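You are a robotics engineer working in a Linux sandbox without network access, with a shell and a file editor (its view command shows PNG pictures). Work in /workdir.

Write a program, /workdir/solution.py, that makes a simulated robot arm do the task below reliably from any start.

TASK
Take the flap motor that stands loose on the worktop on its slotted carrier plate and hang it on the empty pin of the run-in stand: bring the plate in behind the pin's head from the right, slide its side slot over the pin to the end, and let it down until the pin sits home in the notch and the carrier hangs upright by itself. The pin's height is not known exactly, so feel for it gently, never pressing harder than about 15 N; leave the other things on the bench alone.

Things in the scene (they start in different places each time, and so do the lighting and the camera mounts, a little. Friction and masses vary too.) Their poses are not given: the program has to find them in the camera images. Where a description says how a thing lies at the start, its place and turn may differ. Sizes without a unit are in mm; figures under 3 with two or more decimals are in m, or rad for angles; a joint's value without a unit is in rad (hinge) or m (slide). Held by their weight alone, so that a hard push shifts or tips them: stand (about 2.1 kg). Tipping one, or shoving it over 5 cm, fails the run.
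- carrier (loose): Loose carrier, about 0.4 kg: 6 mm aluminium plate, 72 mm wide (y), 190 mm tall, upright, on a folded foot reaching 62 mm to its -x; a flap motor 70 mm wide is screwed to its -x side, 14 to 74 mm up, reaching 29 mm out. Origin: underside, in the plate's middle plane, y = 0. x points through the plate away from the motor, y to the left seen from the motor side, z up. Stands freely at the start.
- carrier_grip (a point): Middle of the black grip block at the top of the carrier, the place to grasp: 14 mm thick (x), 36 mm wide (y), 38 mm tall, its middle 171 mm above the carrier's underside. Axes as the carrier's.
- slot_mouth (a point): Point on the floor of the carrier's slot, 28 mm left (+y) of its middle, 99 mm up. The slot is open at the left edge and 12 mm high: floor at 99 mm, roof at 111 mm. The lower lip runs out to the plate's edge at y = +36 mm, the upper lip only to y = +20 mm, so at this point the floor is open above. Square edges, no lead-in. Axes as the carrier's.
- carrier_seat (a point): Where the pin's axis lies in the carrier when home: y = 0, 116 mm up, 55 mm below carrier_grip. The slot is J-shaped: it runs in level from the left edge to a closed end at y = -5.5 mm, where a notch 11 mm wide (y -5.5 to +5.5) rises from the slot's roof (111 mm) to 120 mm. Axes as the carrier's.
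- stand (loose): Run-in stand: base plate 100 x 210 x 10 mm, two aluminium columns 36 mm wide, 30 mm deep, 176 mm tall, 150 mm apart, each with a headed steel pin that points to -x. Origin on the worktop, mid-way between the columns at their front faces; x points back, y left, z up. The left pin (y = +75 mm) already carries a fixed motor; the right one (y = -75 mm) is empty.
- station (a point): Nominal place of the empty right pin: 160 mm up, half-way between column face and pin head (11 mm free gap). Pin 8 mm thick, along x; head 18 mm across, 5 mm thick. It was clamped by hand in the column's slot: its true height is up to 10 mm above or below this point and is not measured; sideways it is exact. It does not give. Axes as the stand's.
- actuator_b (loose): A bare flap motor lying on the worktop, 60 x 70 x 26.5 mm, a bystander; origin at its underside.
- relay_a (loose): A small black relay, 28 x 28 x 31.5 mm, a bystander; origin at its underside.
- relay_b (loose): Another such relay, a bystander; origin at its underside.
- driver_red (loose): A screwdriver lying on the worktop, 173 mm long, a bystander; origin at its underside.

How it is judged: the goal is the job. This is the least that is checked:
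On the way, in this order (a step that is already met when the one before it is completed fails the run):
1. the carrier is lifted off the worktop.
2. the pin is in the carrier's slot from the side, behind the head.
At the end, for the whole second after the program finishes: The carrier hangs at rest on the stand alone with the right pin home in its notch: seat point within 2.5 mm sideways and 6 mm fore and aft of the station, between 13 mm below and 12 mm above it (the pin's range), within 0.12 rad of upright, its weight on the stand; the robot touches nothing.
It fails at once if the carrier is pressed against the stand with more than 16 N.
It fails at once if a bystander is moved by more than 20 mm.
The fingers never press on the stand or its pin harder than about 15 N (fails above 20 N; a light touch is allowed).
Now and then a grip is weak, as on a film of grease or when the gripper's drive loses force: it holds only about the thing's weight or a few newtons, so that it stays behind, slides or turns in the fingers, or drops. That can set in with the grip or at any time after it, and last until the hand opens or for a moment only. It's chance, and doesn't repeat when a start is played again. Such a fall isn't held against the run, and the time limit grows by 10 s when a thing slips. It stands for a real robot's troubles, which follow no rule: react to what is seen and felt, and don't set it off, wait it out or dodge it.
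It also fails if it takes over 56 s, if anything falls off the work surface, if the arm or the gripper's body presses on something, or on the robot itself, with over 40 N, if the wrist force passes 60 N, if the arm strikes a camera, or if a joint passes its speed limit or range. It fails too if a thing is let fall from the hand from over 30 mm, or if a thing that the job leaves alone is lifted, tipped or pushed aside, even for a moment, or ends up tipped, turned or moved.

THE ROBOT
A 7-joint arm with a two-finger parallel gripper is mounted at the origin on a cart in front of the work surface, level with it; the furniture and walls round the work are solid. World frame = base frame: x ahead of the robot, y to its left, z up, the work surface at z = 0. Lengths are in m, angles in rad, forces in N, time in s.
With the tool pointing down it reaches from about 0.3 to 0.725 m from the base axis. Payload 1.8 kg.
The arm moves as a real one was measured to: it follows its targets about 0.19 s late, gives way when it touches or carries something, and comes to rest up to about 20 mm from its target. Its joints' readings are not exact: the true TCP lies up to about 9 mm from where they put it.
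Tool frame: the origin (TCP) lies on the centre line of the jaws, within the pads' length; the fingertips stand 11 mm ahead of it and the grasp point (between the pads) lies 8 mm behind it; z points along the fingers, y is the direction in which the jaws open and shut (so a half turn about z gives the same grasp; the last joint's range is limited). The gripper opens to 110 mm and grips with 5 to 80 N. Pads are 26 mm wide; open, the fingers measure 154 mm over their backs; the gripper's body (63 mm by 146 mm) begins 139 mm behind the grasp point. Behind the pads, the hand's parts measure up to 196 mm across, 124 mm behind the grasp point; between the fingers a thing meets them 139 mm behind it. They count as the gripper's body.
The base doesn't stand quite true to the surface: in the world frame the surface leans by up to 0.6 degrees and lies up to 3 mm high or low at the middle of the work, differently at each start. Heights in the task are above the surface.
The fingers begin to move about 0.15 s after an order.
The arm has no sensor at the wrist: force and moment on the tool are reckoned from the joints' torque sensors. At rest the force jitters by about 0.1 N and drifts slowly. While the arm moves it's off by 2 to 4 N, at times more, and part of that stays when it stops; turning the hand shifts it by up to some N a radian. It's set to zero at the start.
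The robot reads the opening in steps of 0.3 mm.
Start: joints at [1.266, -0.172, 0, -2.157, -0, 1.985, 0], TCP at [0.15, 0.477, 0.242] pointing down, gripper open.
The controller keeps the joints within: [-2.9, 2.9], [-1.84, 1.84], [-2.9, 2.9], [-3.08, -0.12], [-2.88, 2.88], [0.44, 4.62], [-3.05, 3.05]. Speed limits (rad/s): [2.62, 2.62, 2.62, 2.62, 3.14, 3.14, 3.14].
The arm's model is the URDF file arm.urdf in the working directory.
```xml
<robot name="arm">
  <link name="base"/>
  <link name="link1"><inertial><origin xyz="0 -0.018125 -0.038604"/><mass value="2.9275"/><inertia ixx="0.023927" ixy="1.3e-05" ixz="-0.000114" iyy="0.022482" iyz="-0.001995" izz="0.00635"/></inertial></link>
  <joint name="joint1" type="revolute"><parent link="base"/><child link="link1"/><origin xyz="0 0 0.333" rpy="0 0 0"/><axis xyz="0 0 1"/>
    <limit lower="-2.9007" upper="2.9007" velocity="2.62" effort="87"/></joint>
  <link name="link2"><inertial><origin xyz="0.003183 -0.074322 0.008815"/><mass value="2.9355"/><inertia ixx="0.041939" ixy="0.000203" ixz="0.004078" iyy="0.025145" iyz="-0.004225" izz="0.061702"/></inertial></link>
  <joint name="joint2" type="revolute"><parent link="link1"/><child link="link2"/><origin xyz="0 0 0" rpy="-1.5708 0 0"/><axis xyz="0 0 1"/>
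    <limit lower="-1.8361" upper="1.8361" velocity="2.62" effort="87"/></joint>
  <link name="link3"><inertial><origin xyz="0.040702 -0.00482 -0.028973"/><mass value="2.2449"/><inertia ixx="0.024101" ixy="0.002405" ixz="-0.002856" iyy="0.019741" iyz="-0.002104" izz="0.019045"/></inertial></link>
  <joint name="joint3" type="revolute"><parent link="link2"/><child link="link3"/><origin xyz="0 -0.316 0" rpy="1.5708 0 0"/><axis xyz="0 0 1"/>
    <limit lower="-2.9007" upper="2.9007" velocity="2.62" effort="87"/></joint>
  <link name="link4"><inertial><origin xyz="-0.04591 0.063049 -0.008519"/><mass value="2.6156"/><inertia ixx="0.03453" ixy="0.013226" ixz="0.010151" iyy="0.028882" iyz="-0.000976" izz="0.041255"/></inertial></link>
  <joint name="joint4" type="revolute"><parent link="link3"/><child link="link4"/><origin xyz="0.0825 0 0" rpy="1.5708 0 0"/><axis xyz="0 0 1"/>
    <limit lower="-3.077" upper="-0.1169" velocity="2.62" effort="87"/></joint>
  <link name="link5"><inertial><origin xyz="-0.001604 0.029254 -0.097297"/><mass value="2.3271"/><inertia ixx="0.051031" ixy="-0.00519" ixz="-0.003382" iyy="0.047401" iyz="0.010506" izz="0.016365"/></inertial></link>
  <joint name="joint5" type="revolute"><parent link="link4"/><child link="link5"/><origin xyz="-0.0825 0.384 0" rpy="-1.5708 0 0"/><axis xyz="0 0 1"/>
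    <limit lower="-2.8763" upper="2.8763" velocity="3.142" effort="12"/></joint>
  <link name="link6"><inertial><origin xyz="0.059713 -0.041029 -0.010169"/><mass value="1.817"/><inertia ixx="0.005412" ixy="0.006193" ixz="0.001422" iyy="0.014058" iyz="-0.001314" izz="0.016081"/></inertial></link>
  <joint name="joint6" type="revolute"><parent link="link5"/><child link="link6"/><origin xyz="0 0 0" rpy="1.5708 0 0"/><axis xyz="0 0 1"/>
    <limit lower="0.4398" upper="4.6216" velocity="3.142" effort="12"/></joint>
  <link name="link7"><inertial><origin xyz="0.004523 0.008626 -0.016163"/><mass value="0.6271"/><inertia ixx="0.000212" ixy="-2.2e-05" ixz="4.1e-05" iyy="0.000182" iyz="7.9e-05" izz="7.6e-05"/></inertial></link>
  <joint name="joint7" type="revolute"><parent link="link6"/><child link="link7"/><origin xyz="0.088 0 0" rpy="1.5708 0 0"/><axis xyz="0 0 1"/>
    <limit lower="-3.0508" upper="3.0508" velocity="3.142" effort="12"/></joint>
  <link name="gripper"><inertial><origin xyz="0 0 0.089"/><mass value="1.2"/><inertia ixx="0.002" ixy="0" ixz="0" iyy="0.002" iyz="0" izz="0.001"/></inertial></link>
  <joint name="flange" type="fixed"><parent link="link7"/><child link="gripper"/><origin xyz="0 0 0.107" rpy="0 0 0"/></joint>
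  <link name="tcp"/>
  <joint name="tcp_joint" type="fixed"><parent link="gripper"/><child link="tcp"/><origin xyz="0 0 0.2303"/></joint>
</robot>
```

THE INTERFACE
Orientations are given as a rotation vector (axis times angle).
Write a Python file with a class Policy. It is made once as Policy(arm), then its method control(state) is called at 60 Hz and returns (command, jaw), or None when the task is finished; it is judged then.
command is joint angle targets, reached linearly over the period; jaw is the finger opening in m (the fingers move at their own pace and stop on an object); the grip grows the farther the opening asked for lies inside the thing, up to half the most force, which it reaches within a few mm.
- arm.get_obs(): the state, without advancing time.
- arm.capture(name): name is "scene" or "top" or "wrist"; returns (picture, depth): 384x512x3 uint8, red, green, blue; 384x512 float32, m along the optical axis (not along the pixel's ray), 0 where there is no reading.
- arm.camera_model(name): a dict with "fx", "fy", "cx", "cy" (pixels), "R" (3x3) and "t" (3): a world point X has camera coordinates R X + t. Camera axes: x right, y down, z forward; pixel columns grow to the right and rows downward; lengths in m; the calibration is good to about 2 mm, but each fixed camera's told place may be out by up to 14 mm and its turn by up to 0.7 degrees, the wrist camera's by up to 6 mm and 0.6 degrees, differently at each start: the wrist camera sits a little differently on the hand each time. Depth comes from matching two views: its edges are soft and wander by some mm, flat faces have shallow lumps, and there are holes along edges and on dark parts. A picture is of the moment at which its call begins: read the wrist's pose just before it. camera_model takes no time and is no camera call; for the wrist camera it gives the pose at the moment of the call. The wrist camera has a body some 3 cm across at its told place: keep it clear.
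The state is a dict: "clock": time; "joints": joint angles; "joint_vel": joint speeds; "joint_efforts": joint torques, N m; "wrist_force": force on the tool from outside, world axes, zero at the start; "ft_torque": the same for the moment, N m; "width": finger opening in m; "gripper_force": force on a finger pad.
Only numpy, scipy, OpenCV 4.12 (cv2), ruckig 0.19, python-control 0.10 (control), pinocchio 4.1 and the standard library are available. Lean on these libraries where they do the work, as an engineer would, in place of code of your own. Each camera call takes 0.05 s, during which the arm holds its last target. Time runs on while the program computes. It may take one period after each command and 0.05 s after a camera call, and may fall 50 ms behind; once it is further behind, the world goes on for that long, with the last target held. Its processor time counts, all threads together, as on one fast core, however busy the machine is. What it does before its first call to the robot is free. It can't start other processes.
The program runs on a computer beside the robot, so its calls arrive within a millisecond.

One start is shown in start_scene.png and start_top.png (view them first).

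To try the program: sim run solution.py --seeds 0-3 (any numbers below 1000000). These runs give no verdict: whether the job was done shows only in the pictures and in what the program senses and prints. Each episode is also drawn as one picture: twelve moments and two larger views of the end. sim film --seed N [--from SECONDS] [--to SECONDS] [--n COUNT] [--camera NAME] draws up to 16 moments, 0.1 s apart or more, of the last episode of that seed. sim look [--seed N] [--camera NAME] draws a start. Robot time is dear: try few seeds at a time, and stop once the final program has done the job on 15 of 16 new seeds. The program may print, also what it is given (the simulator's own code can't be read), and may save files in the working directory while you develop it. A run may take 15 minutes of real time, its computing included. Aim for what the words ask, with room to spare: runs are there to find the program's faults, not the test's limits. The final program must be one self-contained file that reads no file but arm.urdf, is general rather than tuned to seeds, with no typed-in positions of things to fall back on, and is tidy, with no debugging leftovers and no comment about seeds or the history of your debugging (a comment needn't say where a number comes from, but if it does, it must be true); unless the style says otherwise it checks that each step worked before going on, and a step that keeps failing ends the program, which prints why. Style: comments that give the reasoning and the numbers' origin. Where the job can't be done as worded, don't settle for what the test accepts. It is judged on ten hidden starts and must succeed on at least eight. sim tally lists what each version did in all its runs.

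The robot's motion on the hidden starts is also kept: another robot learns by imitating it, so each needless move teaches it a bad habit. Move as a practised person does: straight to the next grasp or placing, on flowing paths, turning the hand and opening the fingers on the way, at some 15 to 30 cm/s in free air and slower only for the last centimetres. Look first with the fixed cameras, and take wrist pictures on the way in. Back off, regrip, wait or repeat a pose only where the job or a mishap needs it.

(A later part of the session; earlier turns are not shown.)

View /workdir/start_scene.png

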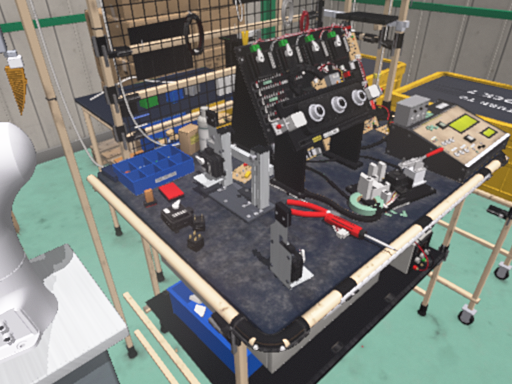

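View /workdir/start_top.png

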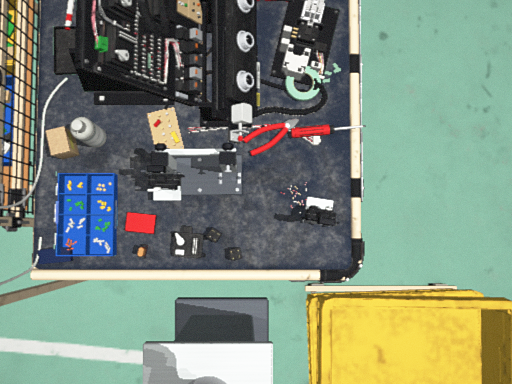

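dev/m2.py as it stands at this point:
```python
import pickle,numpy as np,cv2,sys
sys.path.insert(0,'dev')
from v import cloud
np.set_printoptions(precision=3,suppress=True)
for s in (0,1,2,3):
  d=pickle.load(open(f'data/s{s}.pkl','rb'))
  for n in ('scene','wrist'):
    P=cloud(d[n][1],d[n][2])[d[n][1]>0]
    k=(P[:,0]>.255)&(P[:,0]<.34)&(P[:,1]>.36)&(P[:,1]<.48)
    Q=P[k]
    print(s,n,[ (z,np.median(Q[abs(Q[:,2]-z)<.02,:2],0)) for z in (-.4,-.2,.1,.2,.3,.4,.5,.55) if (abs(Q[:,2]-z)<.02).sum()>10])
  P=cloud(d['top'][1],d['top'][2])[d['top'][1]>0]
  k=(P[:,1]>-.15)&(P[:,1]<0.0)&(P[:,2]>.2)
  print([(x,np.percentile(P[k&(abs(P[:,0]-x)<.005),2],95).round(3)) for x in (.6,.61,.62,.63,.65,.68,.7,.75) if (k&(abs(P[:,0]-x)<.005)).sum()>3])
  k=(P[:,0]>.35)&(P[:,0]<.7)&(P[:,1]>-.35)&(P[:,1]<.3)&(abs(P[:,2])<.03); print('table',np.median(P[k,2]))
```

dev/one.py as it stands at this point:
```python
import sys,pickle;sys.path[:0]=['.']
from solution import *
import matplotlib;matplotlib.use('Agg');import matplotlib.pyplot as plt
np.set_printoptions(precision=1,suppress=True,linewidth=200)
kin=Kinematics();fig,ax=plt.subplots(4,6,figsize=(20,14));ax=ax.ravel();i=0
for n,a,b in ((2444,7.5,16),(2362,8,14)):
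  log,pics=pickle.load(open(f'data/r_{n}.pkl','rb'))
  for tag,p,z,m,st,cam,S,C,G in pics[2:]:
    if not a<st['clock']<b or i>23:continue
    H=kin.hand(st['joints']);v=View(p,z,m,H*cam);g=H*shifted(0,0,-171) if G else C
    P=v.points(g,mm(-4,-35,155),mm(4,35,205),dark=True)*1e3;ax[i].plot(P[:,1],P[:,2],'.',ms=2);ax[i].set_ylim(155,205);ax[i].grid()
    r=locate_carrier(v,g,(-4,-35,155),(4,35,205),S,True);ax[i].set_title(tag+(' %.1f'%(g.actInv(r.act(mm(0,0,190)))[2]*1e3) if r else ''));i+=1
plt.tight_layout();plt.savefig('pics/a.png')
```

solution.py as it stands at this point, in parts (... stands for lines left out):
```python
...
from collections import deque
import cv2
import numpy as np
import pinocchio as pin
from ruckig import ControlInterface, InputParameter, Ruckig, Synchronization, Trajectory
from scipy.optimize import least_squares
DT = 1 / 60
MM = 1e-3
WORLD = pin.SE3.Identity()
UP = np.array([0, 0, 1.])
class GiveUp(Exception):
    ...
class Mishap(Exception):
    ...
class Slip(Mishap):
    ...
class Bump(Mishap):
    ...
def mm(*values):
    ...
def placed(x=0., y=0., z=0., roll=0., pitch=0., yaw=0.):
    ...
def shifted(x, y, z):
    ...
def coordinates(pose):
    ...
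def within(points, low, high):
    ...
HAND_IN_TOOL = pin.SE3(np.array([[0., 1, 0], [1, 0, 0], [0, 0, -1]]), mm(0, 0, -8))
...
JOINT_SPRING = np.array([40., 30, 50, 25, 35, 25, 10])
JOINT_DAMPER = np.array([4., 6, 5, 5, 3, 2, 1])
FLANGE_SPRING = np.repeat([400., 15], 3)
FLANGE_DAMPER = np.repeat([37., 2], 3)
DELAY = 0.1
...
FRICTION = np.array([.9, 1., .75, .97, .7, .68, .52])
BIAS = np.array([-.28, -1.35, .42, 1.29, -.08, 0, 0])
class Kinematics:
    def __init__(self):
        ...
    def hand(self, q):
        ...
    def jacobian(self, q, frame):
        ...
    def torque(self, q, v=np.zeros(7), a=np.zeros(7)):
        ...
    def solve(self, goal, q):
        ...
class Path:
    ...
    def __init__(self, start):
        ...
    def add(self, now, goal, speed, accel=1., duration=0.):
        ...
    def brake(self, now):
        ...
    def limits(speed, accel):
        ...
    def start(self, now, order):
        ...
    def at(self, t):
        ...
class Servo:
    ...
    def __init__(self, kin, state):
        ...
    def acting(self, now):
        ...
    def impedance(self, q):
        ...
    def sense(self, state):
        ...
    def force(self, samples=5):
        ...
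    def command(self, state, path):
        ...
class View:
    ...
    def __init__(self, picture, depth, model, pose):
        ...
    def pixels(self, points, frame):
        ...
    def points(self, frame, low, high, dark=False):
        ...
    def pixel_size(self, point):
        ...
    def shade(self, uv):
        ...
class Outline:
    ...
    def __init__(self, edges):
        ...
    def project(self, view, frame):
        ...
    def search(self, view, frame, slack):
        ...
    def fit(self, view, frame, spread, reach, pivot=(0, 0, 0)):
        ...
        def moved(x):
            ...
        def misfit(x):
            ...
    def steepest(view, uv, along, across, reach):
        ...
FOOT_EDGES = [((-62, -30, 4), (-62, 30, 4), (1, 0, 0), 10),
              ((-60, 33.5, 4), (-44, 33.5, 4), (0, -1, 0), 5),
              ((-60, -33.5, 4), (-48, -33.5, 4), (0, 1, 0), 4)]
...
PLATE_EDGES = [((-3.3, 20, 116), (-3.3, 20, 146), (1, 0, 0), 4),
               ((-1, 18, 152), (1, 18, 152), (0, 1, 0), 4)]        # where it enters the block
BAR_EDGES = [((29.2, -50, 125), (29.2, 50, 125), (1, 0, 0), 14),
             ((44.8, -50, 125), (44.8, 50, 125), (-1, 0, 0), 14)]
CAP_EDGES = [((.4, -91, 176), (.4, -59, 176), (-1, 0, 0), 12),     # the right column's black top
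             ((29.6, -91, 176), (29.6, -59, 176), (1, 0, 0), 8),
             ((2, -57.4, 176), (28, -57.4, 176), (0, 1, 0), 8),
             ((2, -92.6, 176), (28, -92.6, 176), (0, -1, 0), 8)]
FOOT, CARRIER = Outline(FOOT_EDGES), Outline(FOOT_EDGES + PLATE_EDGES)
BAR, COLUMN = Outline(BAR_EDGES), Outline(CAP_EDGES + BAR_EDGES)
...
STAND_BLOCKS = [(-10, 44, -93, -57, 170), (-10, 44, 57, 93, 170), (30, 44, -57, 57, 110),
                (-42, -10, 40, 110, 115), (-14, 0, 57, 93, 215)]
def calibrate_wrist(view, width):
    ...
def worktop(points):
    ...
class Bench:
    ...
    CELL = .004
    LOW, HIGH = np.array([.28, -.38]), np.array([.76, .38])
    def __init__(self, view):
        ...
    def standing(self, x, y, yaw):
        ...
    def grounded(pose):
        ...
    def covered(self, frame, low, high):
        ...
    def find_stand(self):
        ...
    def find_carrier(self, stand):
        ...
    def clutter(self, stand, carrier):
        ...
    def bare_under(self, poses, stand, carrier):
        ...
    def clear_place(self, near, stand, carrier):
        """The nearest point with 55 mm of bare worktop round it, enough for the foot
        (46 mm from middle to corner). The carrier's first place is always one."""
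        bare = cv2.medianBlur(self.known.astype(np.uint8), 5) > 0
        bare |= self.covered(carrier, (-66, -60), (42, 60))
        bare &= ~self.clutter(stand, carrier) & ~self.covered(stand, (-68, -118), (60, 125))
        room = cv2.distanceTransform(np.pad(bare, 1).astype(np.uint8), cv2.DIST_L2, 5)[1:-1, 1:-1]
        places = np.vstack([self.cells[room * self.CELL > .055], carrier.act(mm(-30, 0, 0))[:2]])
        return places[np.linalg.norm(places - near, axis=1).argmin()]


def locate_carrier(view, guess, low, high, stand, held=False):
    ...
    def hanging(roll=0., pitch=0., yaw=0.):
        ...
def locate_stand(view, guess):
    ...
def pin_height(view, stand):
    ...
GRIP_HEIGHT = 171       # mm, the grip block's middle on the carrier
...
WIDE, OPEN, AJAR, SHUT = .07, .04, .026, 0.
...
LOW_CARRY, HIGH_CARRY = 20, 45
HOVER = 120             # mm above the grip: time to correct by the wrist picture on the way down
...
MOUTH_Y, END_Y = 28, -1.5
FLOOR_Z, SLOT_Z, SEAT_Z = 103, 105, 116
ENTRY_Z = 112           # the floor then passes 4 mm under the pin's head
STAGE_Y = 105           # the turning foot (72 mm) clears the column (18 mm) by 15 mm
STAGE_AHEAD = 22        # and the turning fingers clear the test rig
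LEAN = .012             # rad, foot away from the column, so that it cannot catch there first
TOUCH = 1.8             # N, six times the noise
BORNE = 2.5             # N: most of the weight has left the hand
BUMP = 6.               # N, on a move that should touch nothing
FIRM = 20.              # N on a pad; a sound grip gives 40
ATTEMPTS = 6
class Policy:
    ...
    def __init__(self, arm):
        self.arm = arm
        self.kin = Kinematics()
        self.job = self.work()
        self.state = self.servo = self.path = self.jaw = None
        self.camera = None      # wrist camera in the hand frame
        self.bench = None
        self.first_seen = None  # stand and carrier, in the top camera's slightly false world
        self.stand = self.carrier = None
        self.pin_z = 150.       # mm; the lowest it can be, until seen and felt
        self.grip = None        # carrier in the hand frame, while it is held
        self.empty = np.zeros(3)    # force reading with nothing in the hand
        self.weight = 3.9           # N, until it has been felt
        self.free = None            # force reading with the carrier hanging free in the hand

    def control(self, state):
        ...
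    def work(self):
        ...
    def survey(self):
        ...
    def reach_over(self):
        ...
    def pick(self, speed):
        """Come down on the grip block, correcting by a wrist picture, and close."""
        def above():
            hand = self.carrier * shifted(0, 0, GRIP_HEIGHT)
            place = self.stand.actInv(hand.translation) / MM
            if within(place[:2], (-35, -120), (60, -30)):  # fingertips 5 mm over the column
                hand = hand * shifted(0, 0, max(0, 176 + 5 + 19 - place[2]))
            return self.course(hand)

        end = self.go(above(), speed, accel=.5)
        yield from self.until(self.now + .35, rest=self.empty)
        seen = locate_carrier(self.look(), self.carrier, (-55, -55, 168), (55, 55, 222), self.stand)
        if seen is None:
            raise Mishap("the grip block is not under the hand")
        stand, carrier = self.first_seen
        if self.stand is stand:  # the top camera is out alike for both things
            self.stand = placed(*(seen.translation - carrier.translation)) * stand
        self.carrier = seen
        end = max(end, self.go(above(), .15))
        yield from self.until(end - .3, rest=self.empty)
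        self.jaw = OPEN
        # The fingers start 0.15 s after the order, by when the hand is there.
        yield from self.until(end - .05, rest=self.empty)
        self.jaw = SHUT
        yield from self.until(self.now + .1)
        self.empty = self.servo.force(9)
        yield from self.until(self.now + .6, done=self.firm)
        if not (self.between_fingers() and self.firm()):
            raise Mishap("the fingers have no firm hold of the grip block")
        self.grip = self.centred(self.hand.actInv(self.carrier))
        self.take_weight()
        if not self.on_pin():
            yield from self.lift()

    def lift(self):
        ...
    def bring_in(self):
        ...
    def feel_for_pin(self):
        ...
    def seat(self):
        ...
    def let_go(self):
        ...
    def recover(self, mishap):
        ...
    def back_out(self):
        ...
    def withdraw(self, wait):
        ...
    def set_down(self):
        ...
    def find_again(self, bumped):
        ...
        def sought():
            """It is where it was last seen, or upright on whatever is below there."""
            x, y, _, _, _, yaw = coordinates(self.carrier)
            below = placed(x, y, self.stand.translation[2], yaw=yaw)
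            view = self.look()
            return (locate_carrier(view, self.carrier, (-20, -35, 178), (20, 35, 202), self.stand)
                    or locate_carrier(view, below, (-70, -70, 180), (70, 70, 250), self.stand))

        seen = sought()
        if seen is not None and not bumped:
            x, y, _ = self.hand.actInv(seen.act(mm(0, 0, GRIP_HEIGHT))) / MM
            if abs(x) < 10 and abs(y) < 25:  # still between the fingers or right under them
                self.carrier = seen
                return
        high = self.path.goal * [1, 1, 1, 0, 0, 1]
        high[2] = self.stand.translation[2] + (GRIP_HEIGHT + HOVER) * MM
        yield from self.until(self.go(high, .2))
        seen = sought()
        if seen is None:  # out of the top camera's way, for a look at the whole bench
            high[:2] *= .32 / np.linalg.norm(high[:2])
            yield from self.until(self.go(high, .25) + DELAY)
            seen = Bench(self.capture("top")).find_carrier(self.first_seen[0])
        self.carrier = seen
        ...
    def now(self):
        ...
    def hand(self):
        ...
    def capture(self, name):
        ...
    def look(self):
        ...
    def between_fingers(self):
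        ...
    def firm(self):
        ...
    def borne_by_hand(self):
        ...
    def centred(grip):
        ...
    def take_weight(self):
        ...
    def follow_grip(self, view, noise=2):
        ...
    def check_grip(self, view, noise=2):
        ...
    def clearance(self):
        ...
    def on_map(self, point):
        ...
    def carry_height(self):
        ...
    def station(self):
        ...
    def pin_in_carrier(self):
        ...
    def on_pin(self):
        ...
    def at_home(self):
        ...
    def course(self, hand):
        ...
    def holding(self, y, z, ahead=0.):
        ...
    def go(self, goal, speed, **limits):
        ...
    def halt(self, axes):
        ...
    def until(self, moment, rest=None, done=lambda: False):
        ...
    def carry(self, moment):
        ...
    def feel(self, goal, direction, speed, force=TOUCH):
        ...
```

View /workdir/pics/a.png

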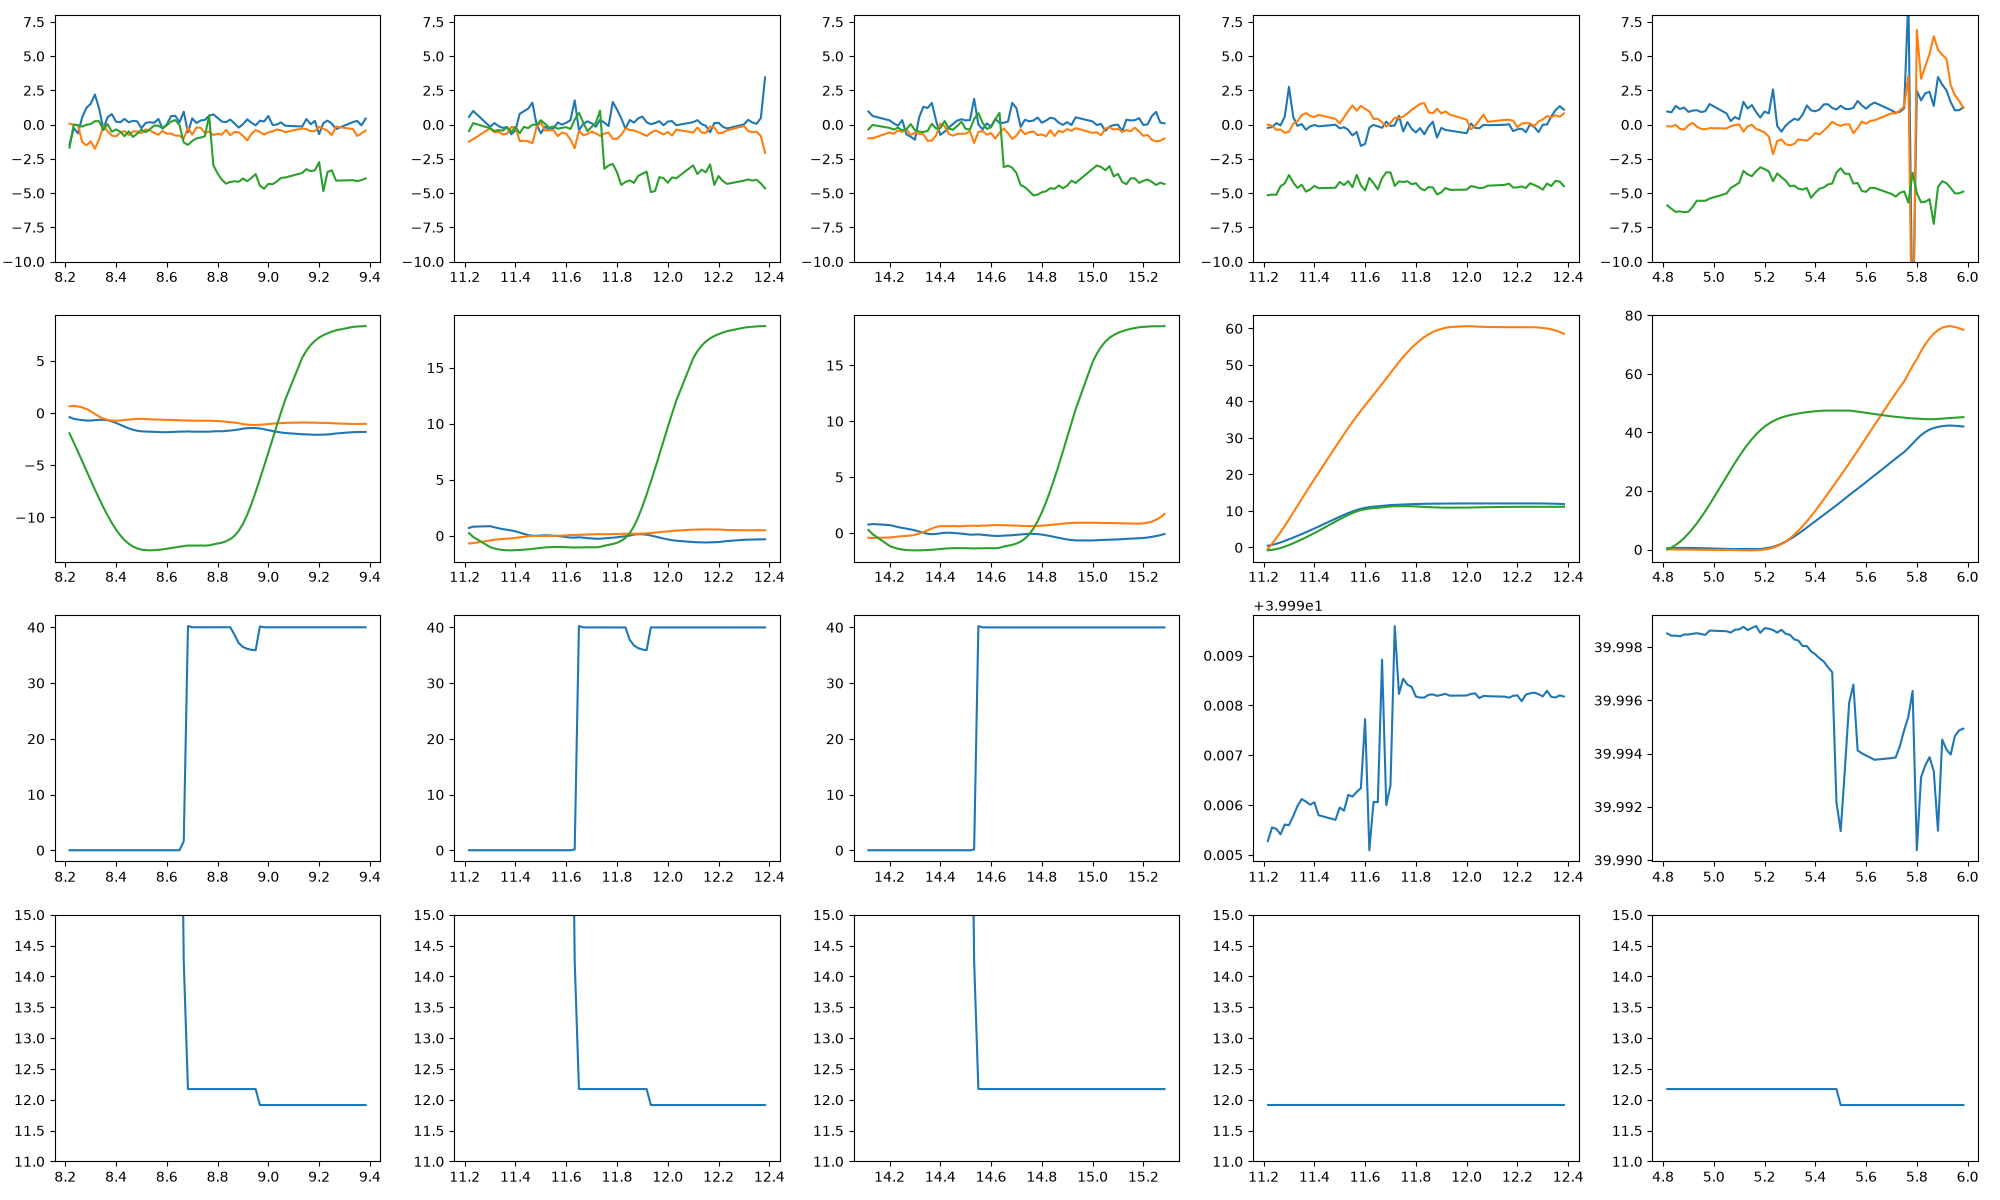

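```bash
cd /workdir; cat /tmp/h.py - > /tmp/ed.py <<'E'
between("        yield from self.until(end - .3, rest=self.empty)","        self.jaw = SHUT",'''        # The fingers start 0.15 s after the order; by the time they meet, the hand is there.
        yield from self.until(end - .08, rest=self.empty)
''')
R("self.until(self.now + .6, done=self.firm)","self.until(self.now + .7, done=self.firm)")
R("(46 mm from middle","(49 mm from middle")
R('''            seen = Bench(self.capture("top")).find_carrier(self.first_seen[0])
''','''            stand = self.first_seen[0]
            seen = Bench(self.capture("top")).find_carrier(stand)
            seen = placed(*(self.stand.translation - stand.translation)) * seen
''')
R("        self.weight = 3.9           # N, until it has been felt","        self.weight = 3.9           # N; that of 0.4 kg, until it has been felt")
save()
E
python3 /tmp/ed.py; awk 'length>100{print FILENAME": "FNR}' solution.py; python3 - <<'E'
import sys,pickle;sys.path[:0]=['.']
from solution import *
L=[];Rr=[]
for s in range(18):
    d=pickle.load(open(f'data/s{s}.pkl','rb'));p,z,m=d['top'];B=Bench(View(p,z,m,pin.SE3(m['R'],m['t']).inverse()));S=B.find_stand();C=B.find_carrier(S)
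    h=cv2.medianBlur(B.heights,3);k=within(B.cells,[.37,-.32],[.57,-.17])&~B.covered(C,(-66,-60),(42,60))&~B.covered(S,(-68,-118),(60,125));L.append(h[k].max())
    n,lab=cv2.connectedComponents((B.clutter(S,C)&within(B.cells,[.32,-.15],[.47,.1])).astype('u1'));Rr.append(sorted(round(float(h[lab==i].max())*1e3) for i in range(1,n)))
print((np.array(L)*1e3).round(),Rr)
# clearance of the hand's widest part and the camera to the post
kin=Kinematics()
for n in (2444,2472,2501,1926):
    log,_=pickle.load(open(f'data/r_{n}.pkl','rb'));d=[]
    for l in log[:200]:
        H=kin.hand(l[0]['joints']);p=H.actInv(np.array([.275,.44,H.translation[2]+.124]))[:2]
        d.append((np.linalg.norm(np.maximum(abs(p)-[.098,.032],0))-.014,np.linalg.norm(p-[.005,.07])-.035))
    print(n,(np.min(d,0)*1e3).round(),(np.array(d[0])*1e3).round())
E
sed -n '/^class Bench/,$p' solution.py
```

```text
[10.  9.  7. 10.  8.  9.  8.  6.  9. 10.  7. 12. 12.  9.  8.  8. 14.  9.] [[29, 37, 41], [31, 37, 38], [30, 37, 42], [19, 26, 29, 31, 42], [38, 40], [30, 31, 40], [33, 42, 47], [30, 39], [34, 40], [31, 37, 43], [28, 33, 42], [23, 32, 40], [33, 35, 40], [31, 39], [31, 36, 37], [28, 39], [37, 40], [31, 31, 38]]
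2444 [18. 79.] [ 18. 107.]
2472 [18. 83.] [ 18. 107.]
2501 [18. 80.] [ 18. 107.]
1926 [18. 81.] [ 18. 107.]
class Bench:
    """A height map of all within the arm's reach, from the top camera."""

    CELL = .004
    LOW, HIGH = np.array([.28, -.38]), np.array([.76, .38])

    def __init__(self, view):
        self.view = view
        points = view.points(WORLD, [*self.LOW, -.04], [*self.HIGH, .4])
        self.plane = worktop(points)
        shape = np.ceil((self.HIGH - self.LOW) / self.CELL).astype(int) + 1
        self.heights = np.full(shape, -1, np.float32)
        index = ((points[:, :2] - self.LOW) / self.CELL).astype(int)
        above = points[:, 2] - points[:, :2] @ self.plane[:2] - self.plane[2]
        np.maximum.at(self.heights, tuple(index.T), above.astype(np.float32))
        self.known = self.heights > -1
        self.heights[~self.known] = 0
        self.cells = self.LOW + (np.dstack(np.indices(shape)) + .5) * self.CELL

    def standing(self, x, y, yaw):
        return placed(x, y, self.plane @ [x, y, 1], yaw=yaw)

    @staticmethod
    def grounded(pose):
        """The worktop is known to lie near z = 0, better than this camera can tell."""
        return placed(z=-pose.translation[2]) * pose

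    def covered(self, frame, low, high):
        local = (self.cells - frame.translation[:2]) @ frame.rotation[:2, :2]
        return within(local, mm(*low), mm(*high))

    def find_stand(self):
        """Match the stand's relief, turned up to 0.5 rad from facing the robot."""
        cells = np.dstack(np.mgrid[-20:21, -34:35]) * self.CELL / MM
        matches = []
        for yaw in np.linspace(-.5, .5, 11):
            local = cells @ placed(yaw=yaw).rotation[:2, :2]
            relief = np.zeros(cells.shape[:2], np.float32)
            for x0, x1, y0, y1, top in STAND_BLOCKS:
                relief[within(local, [x0, y0], [x1, y1])] = top
            scores = cv2.matchTemplate(self.heights, cv2.GaussianBlur(relief, (0, 0), 1),
                                       cv2.TM_CCOEFF_NORMED)
            _, score, _, (j, i) = cv2.minMaxLoc(scores)
            matches.append((score, *self.cells[i + 20, j + 34], yaw))
        score, *place = max(matches)
        stand, share = BAR.fit(self.view, self.standing(*place), [.01, 0, 0, 0, 0, .1], 5)
        if score < .5 or share < .5:
            raise GiveUp("the stand is not to be seen from above")
        return self.grounded(stand)

    def find_carrier(self, stand):
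        """A small thing some 190 mm tall, with the bright foot showing which way it faces."""
        raised = (self.heights > .045) & ~self.covered(stand, (-50, -100), (65, 130))
        count, labels = cv2.connectedComponents(cv2.dilate(raised.astype(np.uint8), None))
        best, carrier = .25, None  # measured: the foot's contrast is above 0.4
        for label in range(1, count):
            blob = (labels == label) & raised
            top = self.heights[blob].max()
            if not (.13 < top < .21 and 40 < blob.sum() < 450):
                continue
            x, y = self.cells[blob & (self.heights > top - .035)].mean(0)
            for yaw in np.linspace(-np.pi, np.pi, 48, endpoint=False):
                contrast, _ = FOOT.search(self.view, self.standing(x, y, yaw), 3)
                if contrast > best:
                    best, carrier = contrast, self.standing(x, y, yaw)
        if carrier is None:
            raise GiveUp("no upright carrier is to be seen from above")
        return self.grounded(FOOT.fit(self.view, carrier, [.01, .01, 0, 0, 0, .2], 5)[0])

    def clutter(self, stand, carrier):
        """Cells that hold something other than stand and carrier. Measured: lumps in the
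        depth reach 11 mm, a relay shows 20 mm or more."""
        raised = cv2.medianBlur((self.heights > .013).astype(np.uint8), 3) > 0
        return (raised & ~self.covered(carrier, (-66, -60), (42, 60))
                & ~self.covered(stand, (-68, -118), (60, 125)))

    def bare_under(self, poses, stand, carrier):
        """Whether the foot, with 15 mm to spare, is over no bystander in any of these poses."""
        tall = cv2.dilate((self.heights > .1).astype(np.uint8), np.ones((11, 11))) > 0
        things = self.cells[self.clutter(stand, carrier) & ~tall]  # the rig juts out overhead
        return not any(within((things - pose.translation[:2]) @ pose.rotation[:2, :2],
                              mm(-77, -51), mm(18, 51)).any() for pose in poses)

    def clear_place(self, near, stand, carrier):
        """The nearest point with 55 mm of bare worktop round it, enough for the foot
        (49 mm from middle to corner). The carrier's first place is always one."""
        bare = cv2.medianBlur(self.known.astype(np.uint8), 5) > 0
        bare |= self.covered(carrier, (-66, -60), (42, 60))
        bare &= ~self.clutter(stand, carrier) & ~self.covered(stand, (-68, -118), (60, 125))
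        room = cv2.distanceTransform(np.pad(bare, 1).astype(np.uint8), cv2.DIST_L2, 5)[1:-1, 1:-1]
        places = np.vstack([self.cells[room * self.CELL > .055], carrier.act(mm(-30, 0, 0))[:2]])
        return places[np.linalg.norm(places - near, axis=1).argmin()]


def locate_carrier(view, guess, low, high, stand, held=False):
    """The carrier's pose from a wrist picture, or None. The top of its grip block is
    sought between the corners low and high (mm, in the guessed carrier frame)."""
    points = view.points(guess, mm(*low), mm(*high), dark=True)
    # The column's top and the knob behind it are black too, and nearly as high.
    into = stand.actInv(guess)
    points = points[~within(points @ into.rotation.T + into.translation,
                            mm(-3, -100, 0), mm(55, -50, 186))]
    # The top is the highest 4 mm layer that holds a quarter of its 14 x 36 mm.
    enough = int(125 * MM ** 2 / view.pixel_size(guess.act(mm(0, 0, 190))) ** 2)
    z = np.sort(points[:, 2])
    dense = z[enough:][z[enough:] - z[:-enough] < 4 * MM] if len(z) > enough else []
    if not len(dense):
        return None
    top = points[abs(points[:, 2] - dense[-1] + 3 * MM) < 4 * MM]
    top = top[np.linalg.norm(top - np.median(top, axis=0), axis=1) < 26 * MM]
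    if len(top) < enough:
        return None
    x, y = np.percentile(top[:, :2], [3, 97], axis=0).mean(0)
    block = guess * placed(0 if held else x, y, np.median(top[:, 2]))  # the pads centre it
    slope = np.polyfit(top[:, 1], top[:, 2], 1)[0]
    slope = slope if abs(slope) > .06 else 0.  # less is lost in the depth's lumps

    # The foot, 186 mm further down, tells how it is turned and how it leans.
    def hanging(roll=0., pitch=0., yaw=0.):
        return block * placed(0, 0, 0, roll, pitch, yaw) * shifted(0, 0, -190)

    yaws = [0.] if held else np.linspace(-.3, .3, 7)
    _, shift, yaw = max(((*FOOT.search(view, hanging(slope, 0, yaw), 18), yaw) for yaw in yaws),
                        key=lambda match: match[0])
    shift = hanging(yaw=yaw).rotation.T @ shift / .186
    spread = [0, .002, 0, .02, .01, 0] if held else [.001, .002, 0, .02, .02, .1]
    # The search can be drawn to the edge of a shadow or of the stand's base, so it
    # must fit clearly better than the guessed attitude does.
    (kept, kept_share), (found, share) = (
        CARRIER.fit(view, frame, spread, 8, pivot=(0, 0, 190))
        for frame in (hanging(), hanging(slope + shift[1], -shift[0], yaw)))
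    if max(kept_share, share) < .45:
        return None
    return found if share > kept_share + .05 else kept


def locate_stand(view, guess):
    """The stand's pose from a wrist picture of its right column."""
    # Its upright is the worktop's, as seen: hand and camera can be tilted by over a degree.
    bench = view.points(guess, mm(-160, -230, -15), mm(110, 40, 15))
    if len(bench) < 1000:
        raise Mishap("the worktop is not in the wrist picture")
    a, b, c = worktop(bench)
    guess = guess * placed(z=c, roll=b, pitch=-a)
    low = np.array([-35, -125])
    points = view.points(guess, mm(*low, 168), mm(65, -25, 184))
    level = np.zeros((101, 101), np.float32)  # 1 mm cells: what is as high as the column
    level[tuple((points[:, :2] / MM - low).astype(int).T)] = 1
    level = cv2.morphologyEx(level, cv2.MORPH_CLOSE, np.ones((3, 3)))
    # Its top is 30 x 36 mm, with air in front and at both sides; behind it is a knob.
    kernel = np.full((36, 48), -1, np.float32)
    kernel[6:, 6:42] = 1
    _, area, _, (j, i) = cv2.minMaxLoc(cv2.matchTemplate(level, kernel, cv2.TM_CCORR))
    if area < .5 * 30 * 36:
        raise Mishap("the stand's column is not in the wrist picture")
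    middle = mm(*(low + [i + 21, j + 24]))
    top = np.median(points[within(points[:, :2], middle - .012, middle + .012), 2])
    frame = guess * placed(*(np.r_[middle, top] - mm(15, -75, 176)))
    stand, share = COLUMN.fit(view, frame, [.002, .002, 0, 0, 0, .03], 5, pivot=(15, -75, 0))
    if share < .3:
        raise Mishap("the column's edges are not to be made out")
    return stand


def pin_height(view, stand):
    """Rough height (mm) of the pin's axis from depth; unseen, the lowest it can be."""
    shaft = view.points(stand, mm(-9, -77.5, 148), mm(-3, -72.5, 180))
    return np.clip(np.median(shaft[:, 2]) / MM - 3.5, 150, 170) if len(shaft) > 15 else 150.


# ------------------------------------------------------------------------ the job

GRIP_HEIGHT = 171       # mm, the grip block's middle on the carrier
# Jaw openings. The top camera can be 30 mm out, and the fingers must not hide the block.
# Letting go takes little, and the test rig juts out close behind the stand.
WIDE, OPEN, AJAR, SHUT = .07, .04, .026, 0.
# Room under the carrier, mm. It goes low where the way is bare, so that if it slips it has
# not far to fall: over the stand's 10 mm base only, or else over the 31.5 mm relays too.
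LOW_CARRY, HIGH_CARRY = 20, 45
HOVER = 120             # mm above the grip: time to correct by the wrist picture on the way down
# The pin's axis in the carrier (mm). The slot's floor is at 99, its roof at 111, its end
# at y = -5.5, the notch's top at 120; the pin's radius is 4.
MOUTH_Y, END_Y = 28, -1.5
FLOOR_Z, SLOT_Z, SEAT_Z = 103, 105, 116
ENTRY_Z = 112           # the floor then passes 4 mm under the pin's head
STAGE_Y = 105           # the turning foot (72 mm) clears the column (18 mm) by 15 mm
STAGE_AHEAD = 22        # and the turning fingers clear the test rig
LEAN = .012             # rad, foot away from the column, so that it cannot catch there first
TOUCH = 1.8             # N, six times the noise
BORNE = 2.5             # N: most of the weight has left the hand
BUMP = 6.               # N, on a move that should touch nothing
FIRM = 20.              # N on a pad; a sound grip gives 40
ATTEMPTS = 6


class Policy:
    """The job is one generator, which yields once in each control period."""

    def __init__(self, arm):
        self.arm = arm
        self.kin = Kinematics()
        self.job = self.work()
        self.state = self.servo = self.path = self.jaw = None
        self.camera = None      # wrist camera in the hand frame
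        self.bench = None
        self.first_seen = None  # stand and carrier, in the top camera's slightly false world
        self.stand = self.carrier = None
        self.pin_z = 150.       # mm; the lowest it can be, until seen and felt
        self.grip = None        # carrier in the hand frame, while it is held
        self.empty = np.zeros(3)    # force reading with nothing in the hand
        self.weight = 3.9           # N; that of 0.4 kg, until it has been felt
        self.free = None            # force reading with the carrier hanging free in the hand

    def control(self, state):
        self.state = state
        if self.servo is None:
            self.servo = Servo(self.kin, state)
            self.path = Path(coordinates(self.hand))
            self.jaw = state["width"]
        self.servo.sense(state)
        try:
            next(self.job)
        except StopIteration:
            return None
        except GiveUp as reason:
            print(f"Stopped: {reason}.")
            return None
        return self.servo.command(self.arm.get_obs(), self.path), self.jaw

    def work(self):
        self.survey()
        yield from self.reach_over()
        trouble = None
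        for _ in range(ATTEMPTS):
            try:
                if trouble:
                    yield from self.recover(trouble)
                if self.grip is None:
                    yield from self.pick(speed=.06 if trouble else .15)
                if not self.on_pin():
                    yield from self.bring_in()
                    yield from self.feel_for_pin()
                yield from self.seat()
                yield from self.let_go()
                print(f"The carrier hangs on the pin, felt {self.pin_z:.1f} mm up.")
                return
            except Mishap as mishap:
                print(f"At {self.now:.1f} s: {mishap}.")
                trouble = mishap
        yield from self.until(self.path.brake(self.now) + DELAY)
        raise GiveUp(f"{ATTEMPTS} attempts have failed; in the last, {trouble}")

    # -- the steps

    def survey(self):
        told = self.capture("wrist")
        told.pose = self.hand.actInv(told.pose)
        self.camera = calibrate_wrist(told, self.state["width"])
        self.bench = Bench(self.capture("top"))
        self.stand = self.bench.find_stand()
        self.carrier = self.bench.find_carrier(self.stand)
        self.first_seen = self.stand, self.carrier

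    def reach_over(self):
        """Swing round to above the carrier, turning the hand and narrowing the jaws.

        A post stands close beside the parked hand, so the swing first draws in towards
        the base, and the hand turns only after that. The camera must end up on the slot's
        side, even where the other way round would be the shorter turn.
        """
        hover = self.course(self.carrier * shifted(0, 0, GRIP_HEIGHT + HOVER))
        drawn_in = self.path.goal * [.72, .72, 1, 0, 0, 1]
        drawn_in[2] = hover[2]
        self.jaw = WIDE
        yield from self.until(self.go(drawn_in, .28) - .45)
        bearing = np.mean([np.arctan2(p[1], p[0]) for p in (drawn_in, hover)])
        midway = np.r_[.37 * np.cos(bearing), .37 * np.sin(bearing), drawn_in[2:]]
        corner = self.go(midway, .28)
        yield from self.until(self.now + .25)
        turned = self.go(np.r_[midway[:5], hover[5]], .28, duration=1.9)
        yield from self.until(corner - .45)
        yield from self.until(self.go(hover, .28, duration=turned + .2 - self.now) - .45)

    def pick(self, speed):
        """Come down on the grip block, correcting by a wrist picture, and close."""
< truncated lines 291-340 >
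....look())
        yield from self.carry(end - .35)
        # The plate starts well ahead of the column's face and closes in as the pictures
        # get better; measured, their error is up to 3 % of the distance still to go.
        self.go(self.holding(STAGE_Y, ENTRY_Z, STAGE_AHEAD), .1)
        end = self.go(self.holding(MOUTH_Y + 3, ENTRY_Z, ahead=8), .08, accel=.4)
        for moment, ahead in ((self.now + .4, 2), (self.now + .8, 1), (end, 0)):
            yield from self.carry(moment)
            view = self.look()
            self.check_grip(view)
            self.stand = locate_stand(view, self.stand)
            self.pin_z = pin_height(view, self.stand)
            self.go(self.holding(MOUTH_Y, ENTRY_Z, ahead), .05)
        yield from self.carry(self.now + .1)
        self.free = self.servo.force(15)

    def feel_for_pin(self):
        """Raise the slot's floor until it touches the pin from below."""
        touched = yield from self.feel(self.holding(MOUTH_Y, FLOOR_Z - 4), UP, .018)
        self.check_grip(self.look(), noise=0)
        if not touched:  # higher than it looked: go on through the rest of its range
            rest = 170 - self.pin_z
            touched = yield from self.feel(self.holding(MOUTH_Y, FLOOR_Z - 4 - rest), UP, .018)
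            self.check_grip(self.look(), noise=0)
        x, y, z = self.pin_in_carrier()
        felt = self.pin_z + FLOOR_Z - z
        if not (touched and 146 < felt < 174 and abs(x) < 3 and abs(y - MOUTH_Y) < 5):
            raise Mishap("the slot's floor did not meet the pin")
        self.pin_z = felt

    def seat(self):
        """Slide the slot over the pin to its end and let the notch down on it.

        With the pin in the slot, letting go would tip the carrier off. So a slip is made
        up for with the hand here, and a snag is met by levelling and a little more force.
        """
        left = self.stand.rotation[:, 1]
        for force in (TOUCH, 3., 4.5):
            self.servo.load = self.weight
            _, y, z = self.pin_in_carrier()
            if z < SEAT_Z - 4:
                end = self.go(self.holding(y, SLOT_Z), .02, accel=.5)
                yield from self.until(max(end - .15, self.now + .15))
                touched = yield from self.feel(self.holding(END_Y - 5, SLOT_Z), left, .025, force)
                self.follow_grip(self.look())
                _, y, z = self.pin_in_carrier()
                if not self.on_pin():
                    raise Mishap("the pin did not enter the slot")
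                if y > END_Y + 4:
                    continue
                if touched:  # the slot's end is a better measure than the pictures
                    self.stand = self.stand * shifted(0, END_Y - y, 0)
                self.go(self.holding(0, max(z, SLOT_Z)), .02, accel=.5)
                yield from self.until(self.now + .2)
            borne = yield from self.feel(self.holding(0, SEAT_Z + 5), -UP, .018, BORNE)
            self.servo.load = 0.
            self.follow_grip(self.look())
            if borne and self.at_home():
                return
        raise Mishap("the pin does not go home")

    def let_go(self):
        self.carrier, self.grip = self.hand * self.grip, None
        self.jaw = AJAR
        yield from self.until(self.now + .25)
        yield from self.until(self.go(self.path.goal + mm(0, 0, 75, 0, 0, 0), .15) + DELAY)
        seen = locate_carrier(self.look(), self.carrier, (-15, -35, 175), (15, 35, 205), self.stand)
        if seen is None:
            raise Mishap("the carrier is not on the pin")
        self.carrier = seen
        if not self.at_home() or seen.rotation[2, 2] < np.cos(.1):
            raise Mishap("the carrier does not hang home and upright")

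    # -- when something has gone wrong

    def recover(self, mishap):
        """Get back to a state from which the job can go on."""
        last = self.carrier if self.grip is None else self.hand * self.grip
        yield from self.until(self.path.brake(self.now) + DELAY)
        if self.grip is not None and self.between_fingers():
            moved = self.follow_grip(self.look())
            if np.isfinite(moved):
                if self.on_pin():
                    yield from self.back_out()
                if self.clearance() < .004:
                    yield from self.set_down()
                elif self.borne_by_hand():
                    yield from self.withdraw(self.until)
                    if moved < 3 and self.firm() and not isinstance(mishap, Slip):
                        return
                    # A grip that has failed is not to be trusted with the touches to come.
                    yield from self.set_down()
                last = self.hand * self.grip
        self.carrier, self.grip, self.servo.load = last, None, 0.
        self.jaw = OPEN
        yield from self.until(self.now + .45)  # the fingers open, the carrier stops rocking
        yield from self.find_again(isinstance(mishap, Bump))

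    def back_out(self):
        """Lift the pin out of the notch and slide off it, the way it came in."""
        _, y, _ = self.pin_in_carrier()
        self.take_weight()
        yield from self.until(self.go(self.holding(y, SLOT_Z), .02) + DELAY)
        clear = self.holding(MOUTH_Y + 4, SLOT_Z)
        if (yield from self.feel(clear, -self.stand.rotation[:, 1], .025, BUMP)):
            raise Mishap("the carrier is stuck on the pin")

    def withdraw(self, wait):
        """If the carrier is too near the column to be turned, take it away to the right."""
        x, y, _ = self.station().actInv((self.hand * self.grip).translation) / MM
        if np.hypot(x, y) < STAGE_Y - 15:
            under_pin = min(self.pin_in_carrier()[2] - SLOT_Z, 0)  # keeps the floor off the pin
            step = self.stand.rotation @ mm(0, -STAGE_Y - y, under_pin)
            yield from wait(self.go(self.path.goal + np.r_[step, 0, 0, 0], .1, accel=.5) - .2)

    def set_down(self):
        """Stand the carrier upright on bare worktop, to take it afresh."""
        carrier = self.hand * self.grip
        x, y, z, _, _, yaw = coordinates(carrier)
        height = self.clearance()
        if height > .006:  # it may have been carried over something
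            middle = self.on_map(carrier.act(mm(-30, 0, 0)))
            x, y = [x, y] + self.bench.clear_place(middle, *self.first_seen) - middle
        over = self.course(placed(x, y, z, yaw=yaw) * self.grip.inverse())
        yield from self.until(self.go(over, .12) - .1)
        if height > .012:
            yield from self.until(self.go(over - [0, 0, height - .008, 0, 0, 0], .1) - .1)
        yield from self.feel(over - [0, 0, height + .008, 0, 0, 0], -UP, .03, BORNE)
        self.follow_grip(self.look())

    def find_again(self, bumped):
        """With open fingers, find the carrier and put the hand over its grip block."""
        def sought():
            """It is where it was last seen, or upright on whatever is below there."""
            x, y, _, _, _, yaw = coordinates(self.carrier)
            below = placed(x, y, self.stand.translation[2], yaw=yaw)
            view = self.look()
            return (locate_carrier(view, self.carrier, (-20, -35, 178), (20, 35, 202), self.stand)
                    or locate_carrier(view, below, (-70, -70, 180), (70, 70, 250), self.stand))

        seen = sought()
        if seen is not None and not bumped:
            x, y, _ = self.hand.actInv(seen.act(mm(0, 0, GRIP_HEIGHT))) / MM
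            if abs(x) < 10 and abs(y) < 25:  # still between the fingers or right under them
                self.carrier = seen
                return
        high = self.path.goal * [1, 1, 1, 0, 0, 1]
        high[2] = self.stand.translation[2] + (GRIP_HEIGHT + HOVER) * MM
        yield from self.until(self.go(high, .2))
        seen = sought()
        if seen is None:  # out of the top camera's way, for a look at the whole bench
            high[:2] *= .32 / np.linalg.norm(high[:2])
            yield from self.until(self.go(high, .25) + DELAY)
            stand = self.first_seen[0]
            seen = Bench(self.capture("top")).find_carrier(stand)
            seen = placed(*(self.stand.translation - stand.translation)) * seen
        self.carrier = seen
        hover = self.course(seen * shifted(0, 0, GRIP_HEIGHT + HOVER))
        yield from self.until(self.go(hover, .25) - .2)

    # -- what is known

    @property
    def now(self):
        return self.arm.get_obs()["clock"]

    @property
    def hand(self):
        return self.kin.hand(self.state["joints"])

    def capture(self, name):
        self.state = self.arm.get_obs()
        model = self.arm.camera_model(name)
        pose = pin.SE3(np.array(model["R"]), np.array(model["t"])).inverse()
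        return View(*self.arm.capture(name), model, pose)

    def look(self):
        view = self.capture("wrist")
        view.pose = self.hand * self.camera
        return view

    def between_fingers(self):
        return .009 < self.state["width"] < .018  # the block is 14 mm; the pads give 2

    def firm(self):
        return self.state["gripper_force"] > FIRM

    def borne_by_hand(self):
        return self.empty[2] - self.servo.force(9)[2] > .4 * self.weight

    @staticmethod
    def centred(grip):
        """The pads leave the carrier free only to slide and turn in their own plane."""
        _, y, z = grip.act(mm(0, 0, 190))
        return placed(0, y, z, roll=coordinates(grip)[3]) * shifted(0, 0, -190)

    def take_weight(self):
        self.servo.load = self.weight
        self.free = self.empty - self.weight * UP

    def follow_grip(self, view, noise=2):
        """Measure the carrier in the hand; returns how far its seat has moved there (mm).
        Changes within the noise are dropped, so as not to blur what has been felt."""
        seen = locate_carrier(view, self.hand * self.centred(self.grip),
                              (-4, -35, 155), (4, 35, 205), self.stand, held=True)
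        if seen is None:
            return np.inf
        grip, seat = self.hand.actInv(seen), mm(0, 0, SEAT_Z)
        moved = np.linalg.norm(grip.act(seat) - self.grip.act(seat)) / MM
        if moved > noise:
            self.grip = grip
        return moved

    def check_grip(self, view, noise=2):
        moved = self.follow_grip(view, noise)
        if moved > 3:
            raise Slip(f"the carrier has slipped {moved:.0f} mm in the fingers"
                       if np.isfinite(moved) else "the carrier is not to be seen in the fingers")

    def clearance(self):
        """Height of the held carrier's underside over the worktop."""
        return self.stand.actInv((self.hand * self.grip).translation)[2]

    def on_map(self, point):
        """Where a point is on the top camera's map, which is out as the stand was."""
        return (point - self.stand.translation + self.first_seen[0].translation)[:2]

    def carry_height(self):
        way = np.linspace(self.path.goal, self.holding(STAGE_Y, SLOT_Z, STAGE_AHEAD), 40)
        poses = [placed(*self.on_map(step[:3]), yaw=step[5]) for step in way]
        bare = self.bench.bare_under(poses, *self.first_seen)
        return LOW_CARRY if bare else HIGH_CARRY

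    def station(self):
        """The middle of the pin's free length, in the stand's axes."""
        return self.stand * shifted(-5.5, -75, self.pin_z)

    def pin_in_carrier(self):
        carrier = self.carrier if self.grip is None else self.hand * self.grip
        return carrier.actInv(self.station().translation) / MM

    def on_pin(self):
        return within(self.pin_in_carrier(), (-6, -8, 99), (6, 21, 123))

    def at_home(self):
        """In the notch the pin is 9 mm higher than it can be anywhere else in the slot."""
        return within(self.pin_in_carrier(), (-6, -5, SEAT_Z - 4), (6, 5, SEAT_Z + 5))

    # -- moving

    def course(self, hand):
        """Path coordinates of a hand pose, its yaw chosen to suit the last joint.

        That joint is at 0 when the camera points away from the base, and turns 3.05 rad
        either way. In the gap the hand stops short and the pads turn the carrier the rest.
        """
        goal = coordinates(hand)
        middle = np.arctan2(goal[1], goal[0]) - np.pi / 2
        last = self.path.goal[5]
        turn = last + (goal[5] - last + np.pi) % (2 * np.pi) - np.pi - middle
        if abs(turn) > 3.2:
            turn -= 2 * np.pi * np.sign(turn)
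        goal[5] = middle + np.clip(turn, -2.97, 2.97)
        return goal

    def holding(self, y, z, ahead=0.):
        """Where the hand holds the carrier square to the stand with the pin at (y, z) in
        it, and the plate so many mm ahead of the middle of the gap."""
        carrier = self.station() * placed(-ahead * MM, pitch=LEAN) * shifted(0, -y, -z)
        return self.course(carrier * self.grip.inverse())

    def go(self, goal, speed, **limits):
        self.servo.touching = False
        return self.path.add(self.now, goal, speed, **limits)

    def halt(self, axes):
        """Stop dead. The path runs ahead of the hand, so it is taken back to where the
        hand is, along the axes that this matrix projects onto."""
        here = self.path.at(self.now)
        here[:3] += axes @ (self.hand.translation - here[:3])
        self.path = Path(here)

    def until(self, moment, rest=None, done=lambda: False):
        """Let the path run. Given the force that is due, stop at a bump."""
        while self.now < moment and not done():
            yield
            if rest is not None and np.linalg.norm(self.servo.force() - rest) > BUMP:
                self.halt(np.eye(3))
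                raise Bump("the hand has bumped into something")

    def carry(self, moment):
        """Let the path run with the carrier hanging free, watching and learning its weight."""
        for _ in self.until(moment, rest=self.free):
            yield
            if not (self.borne_by_hand() and self.between_fingers()):
                raise Slip("the carrier's weight has left the hand")
            if not self.firm():
                raise Mishap("the grip has lost its force")
            weight = self.empty[2] - self.servo.force(9)[2]
            self.weight += .03 * (np.clip(weight, 2.5, 5.5) - self.weight)
            self.take_weight()

    def feel(self, goal, direction, speed, force=TOUCH):
        """Move towards goal until something resists along direction; returns whether so."""
        end = self.go(goal, speed, accel=.3)
        while self.now < end + 2 * DELAY:
            yield
            if not self.between_fingers():
                raise Slip("the carrier has left the fingers")
            change = self.servo.force() - self.free
            resistance = -change @ direction
            self.servo.touching = np.linalg.norm(change) > 1
            if resistance > force or np.linalg.norm(change) > force + BUMP:
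                self.halt(np.outer(direction, direction))
                return resistance > force
        return False
```

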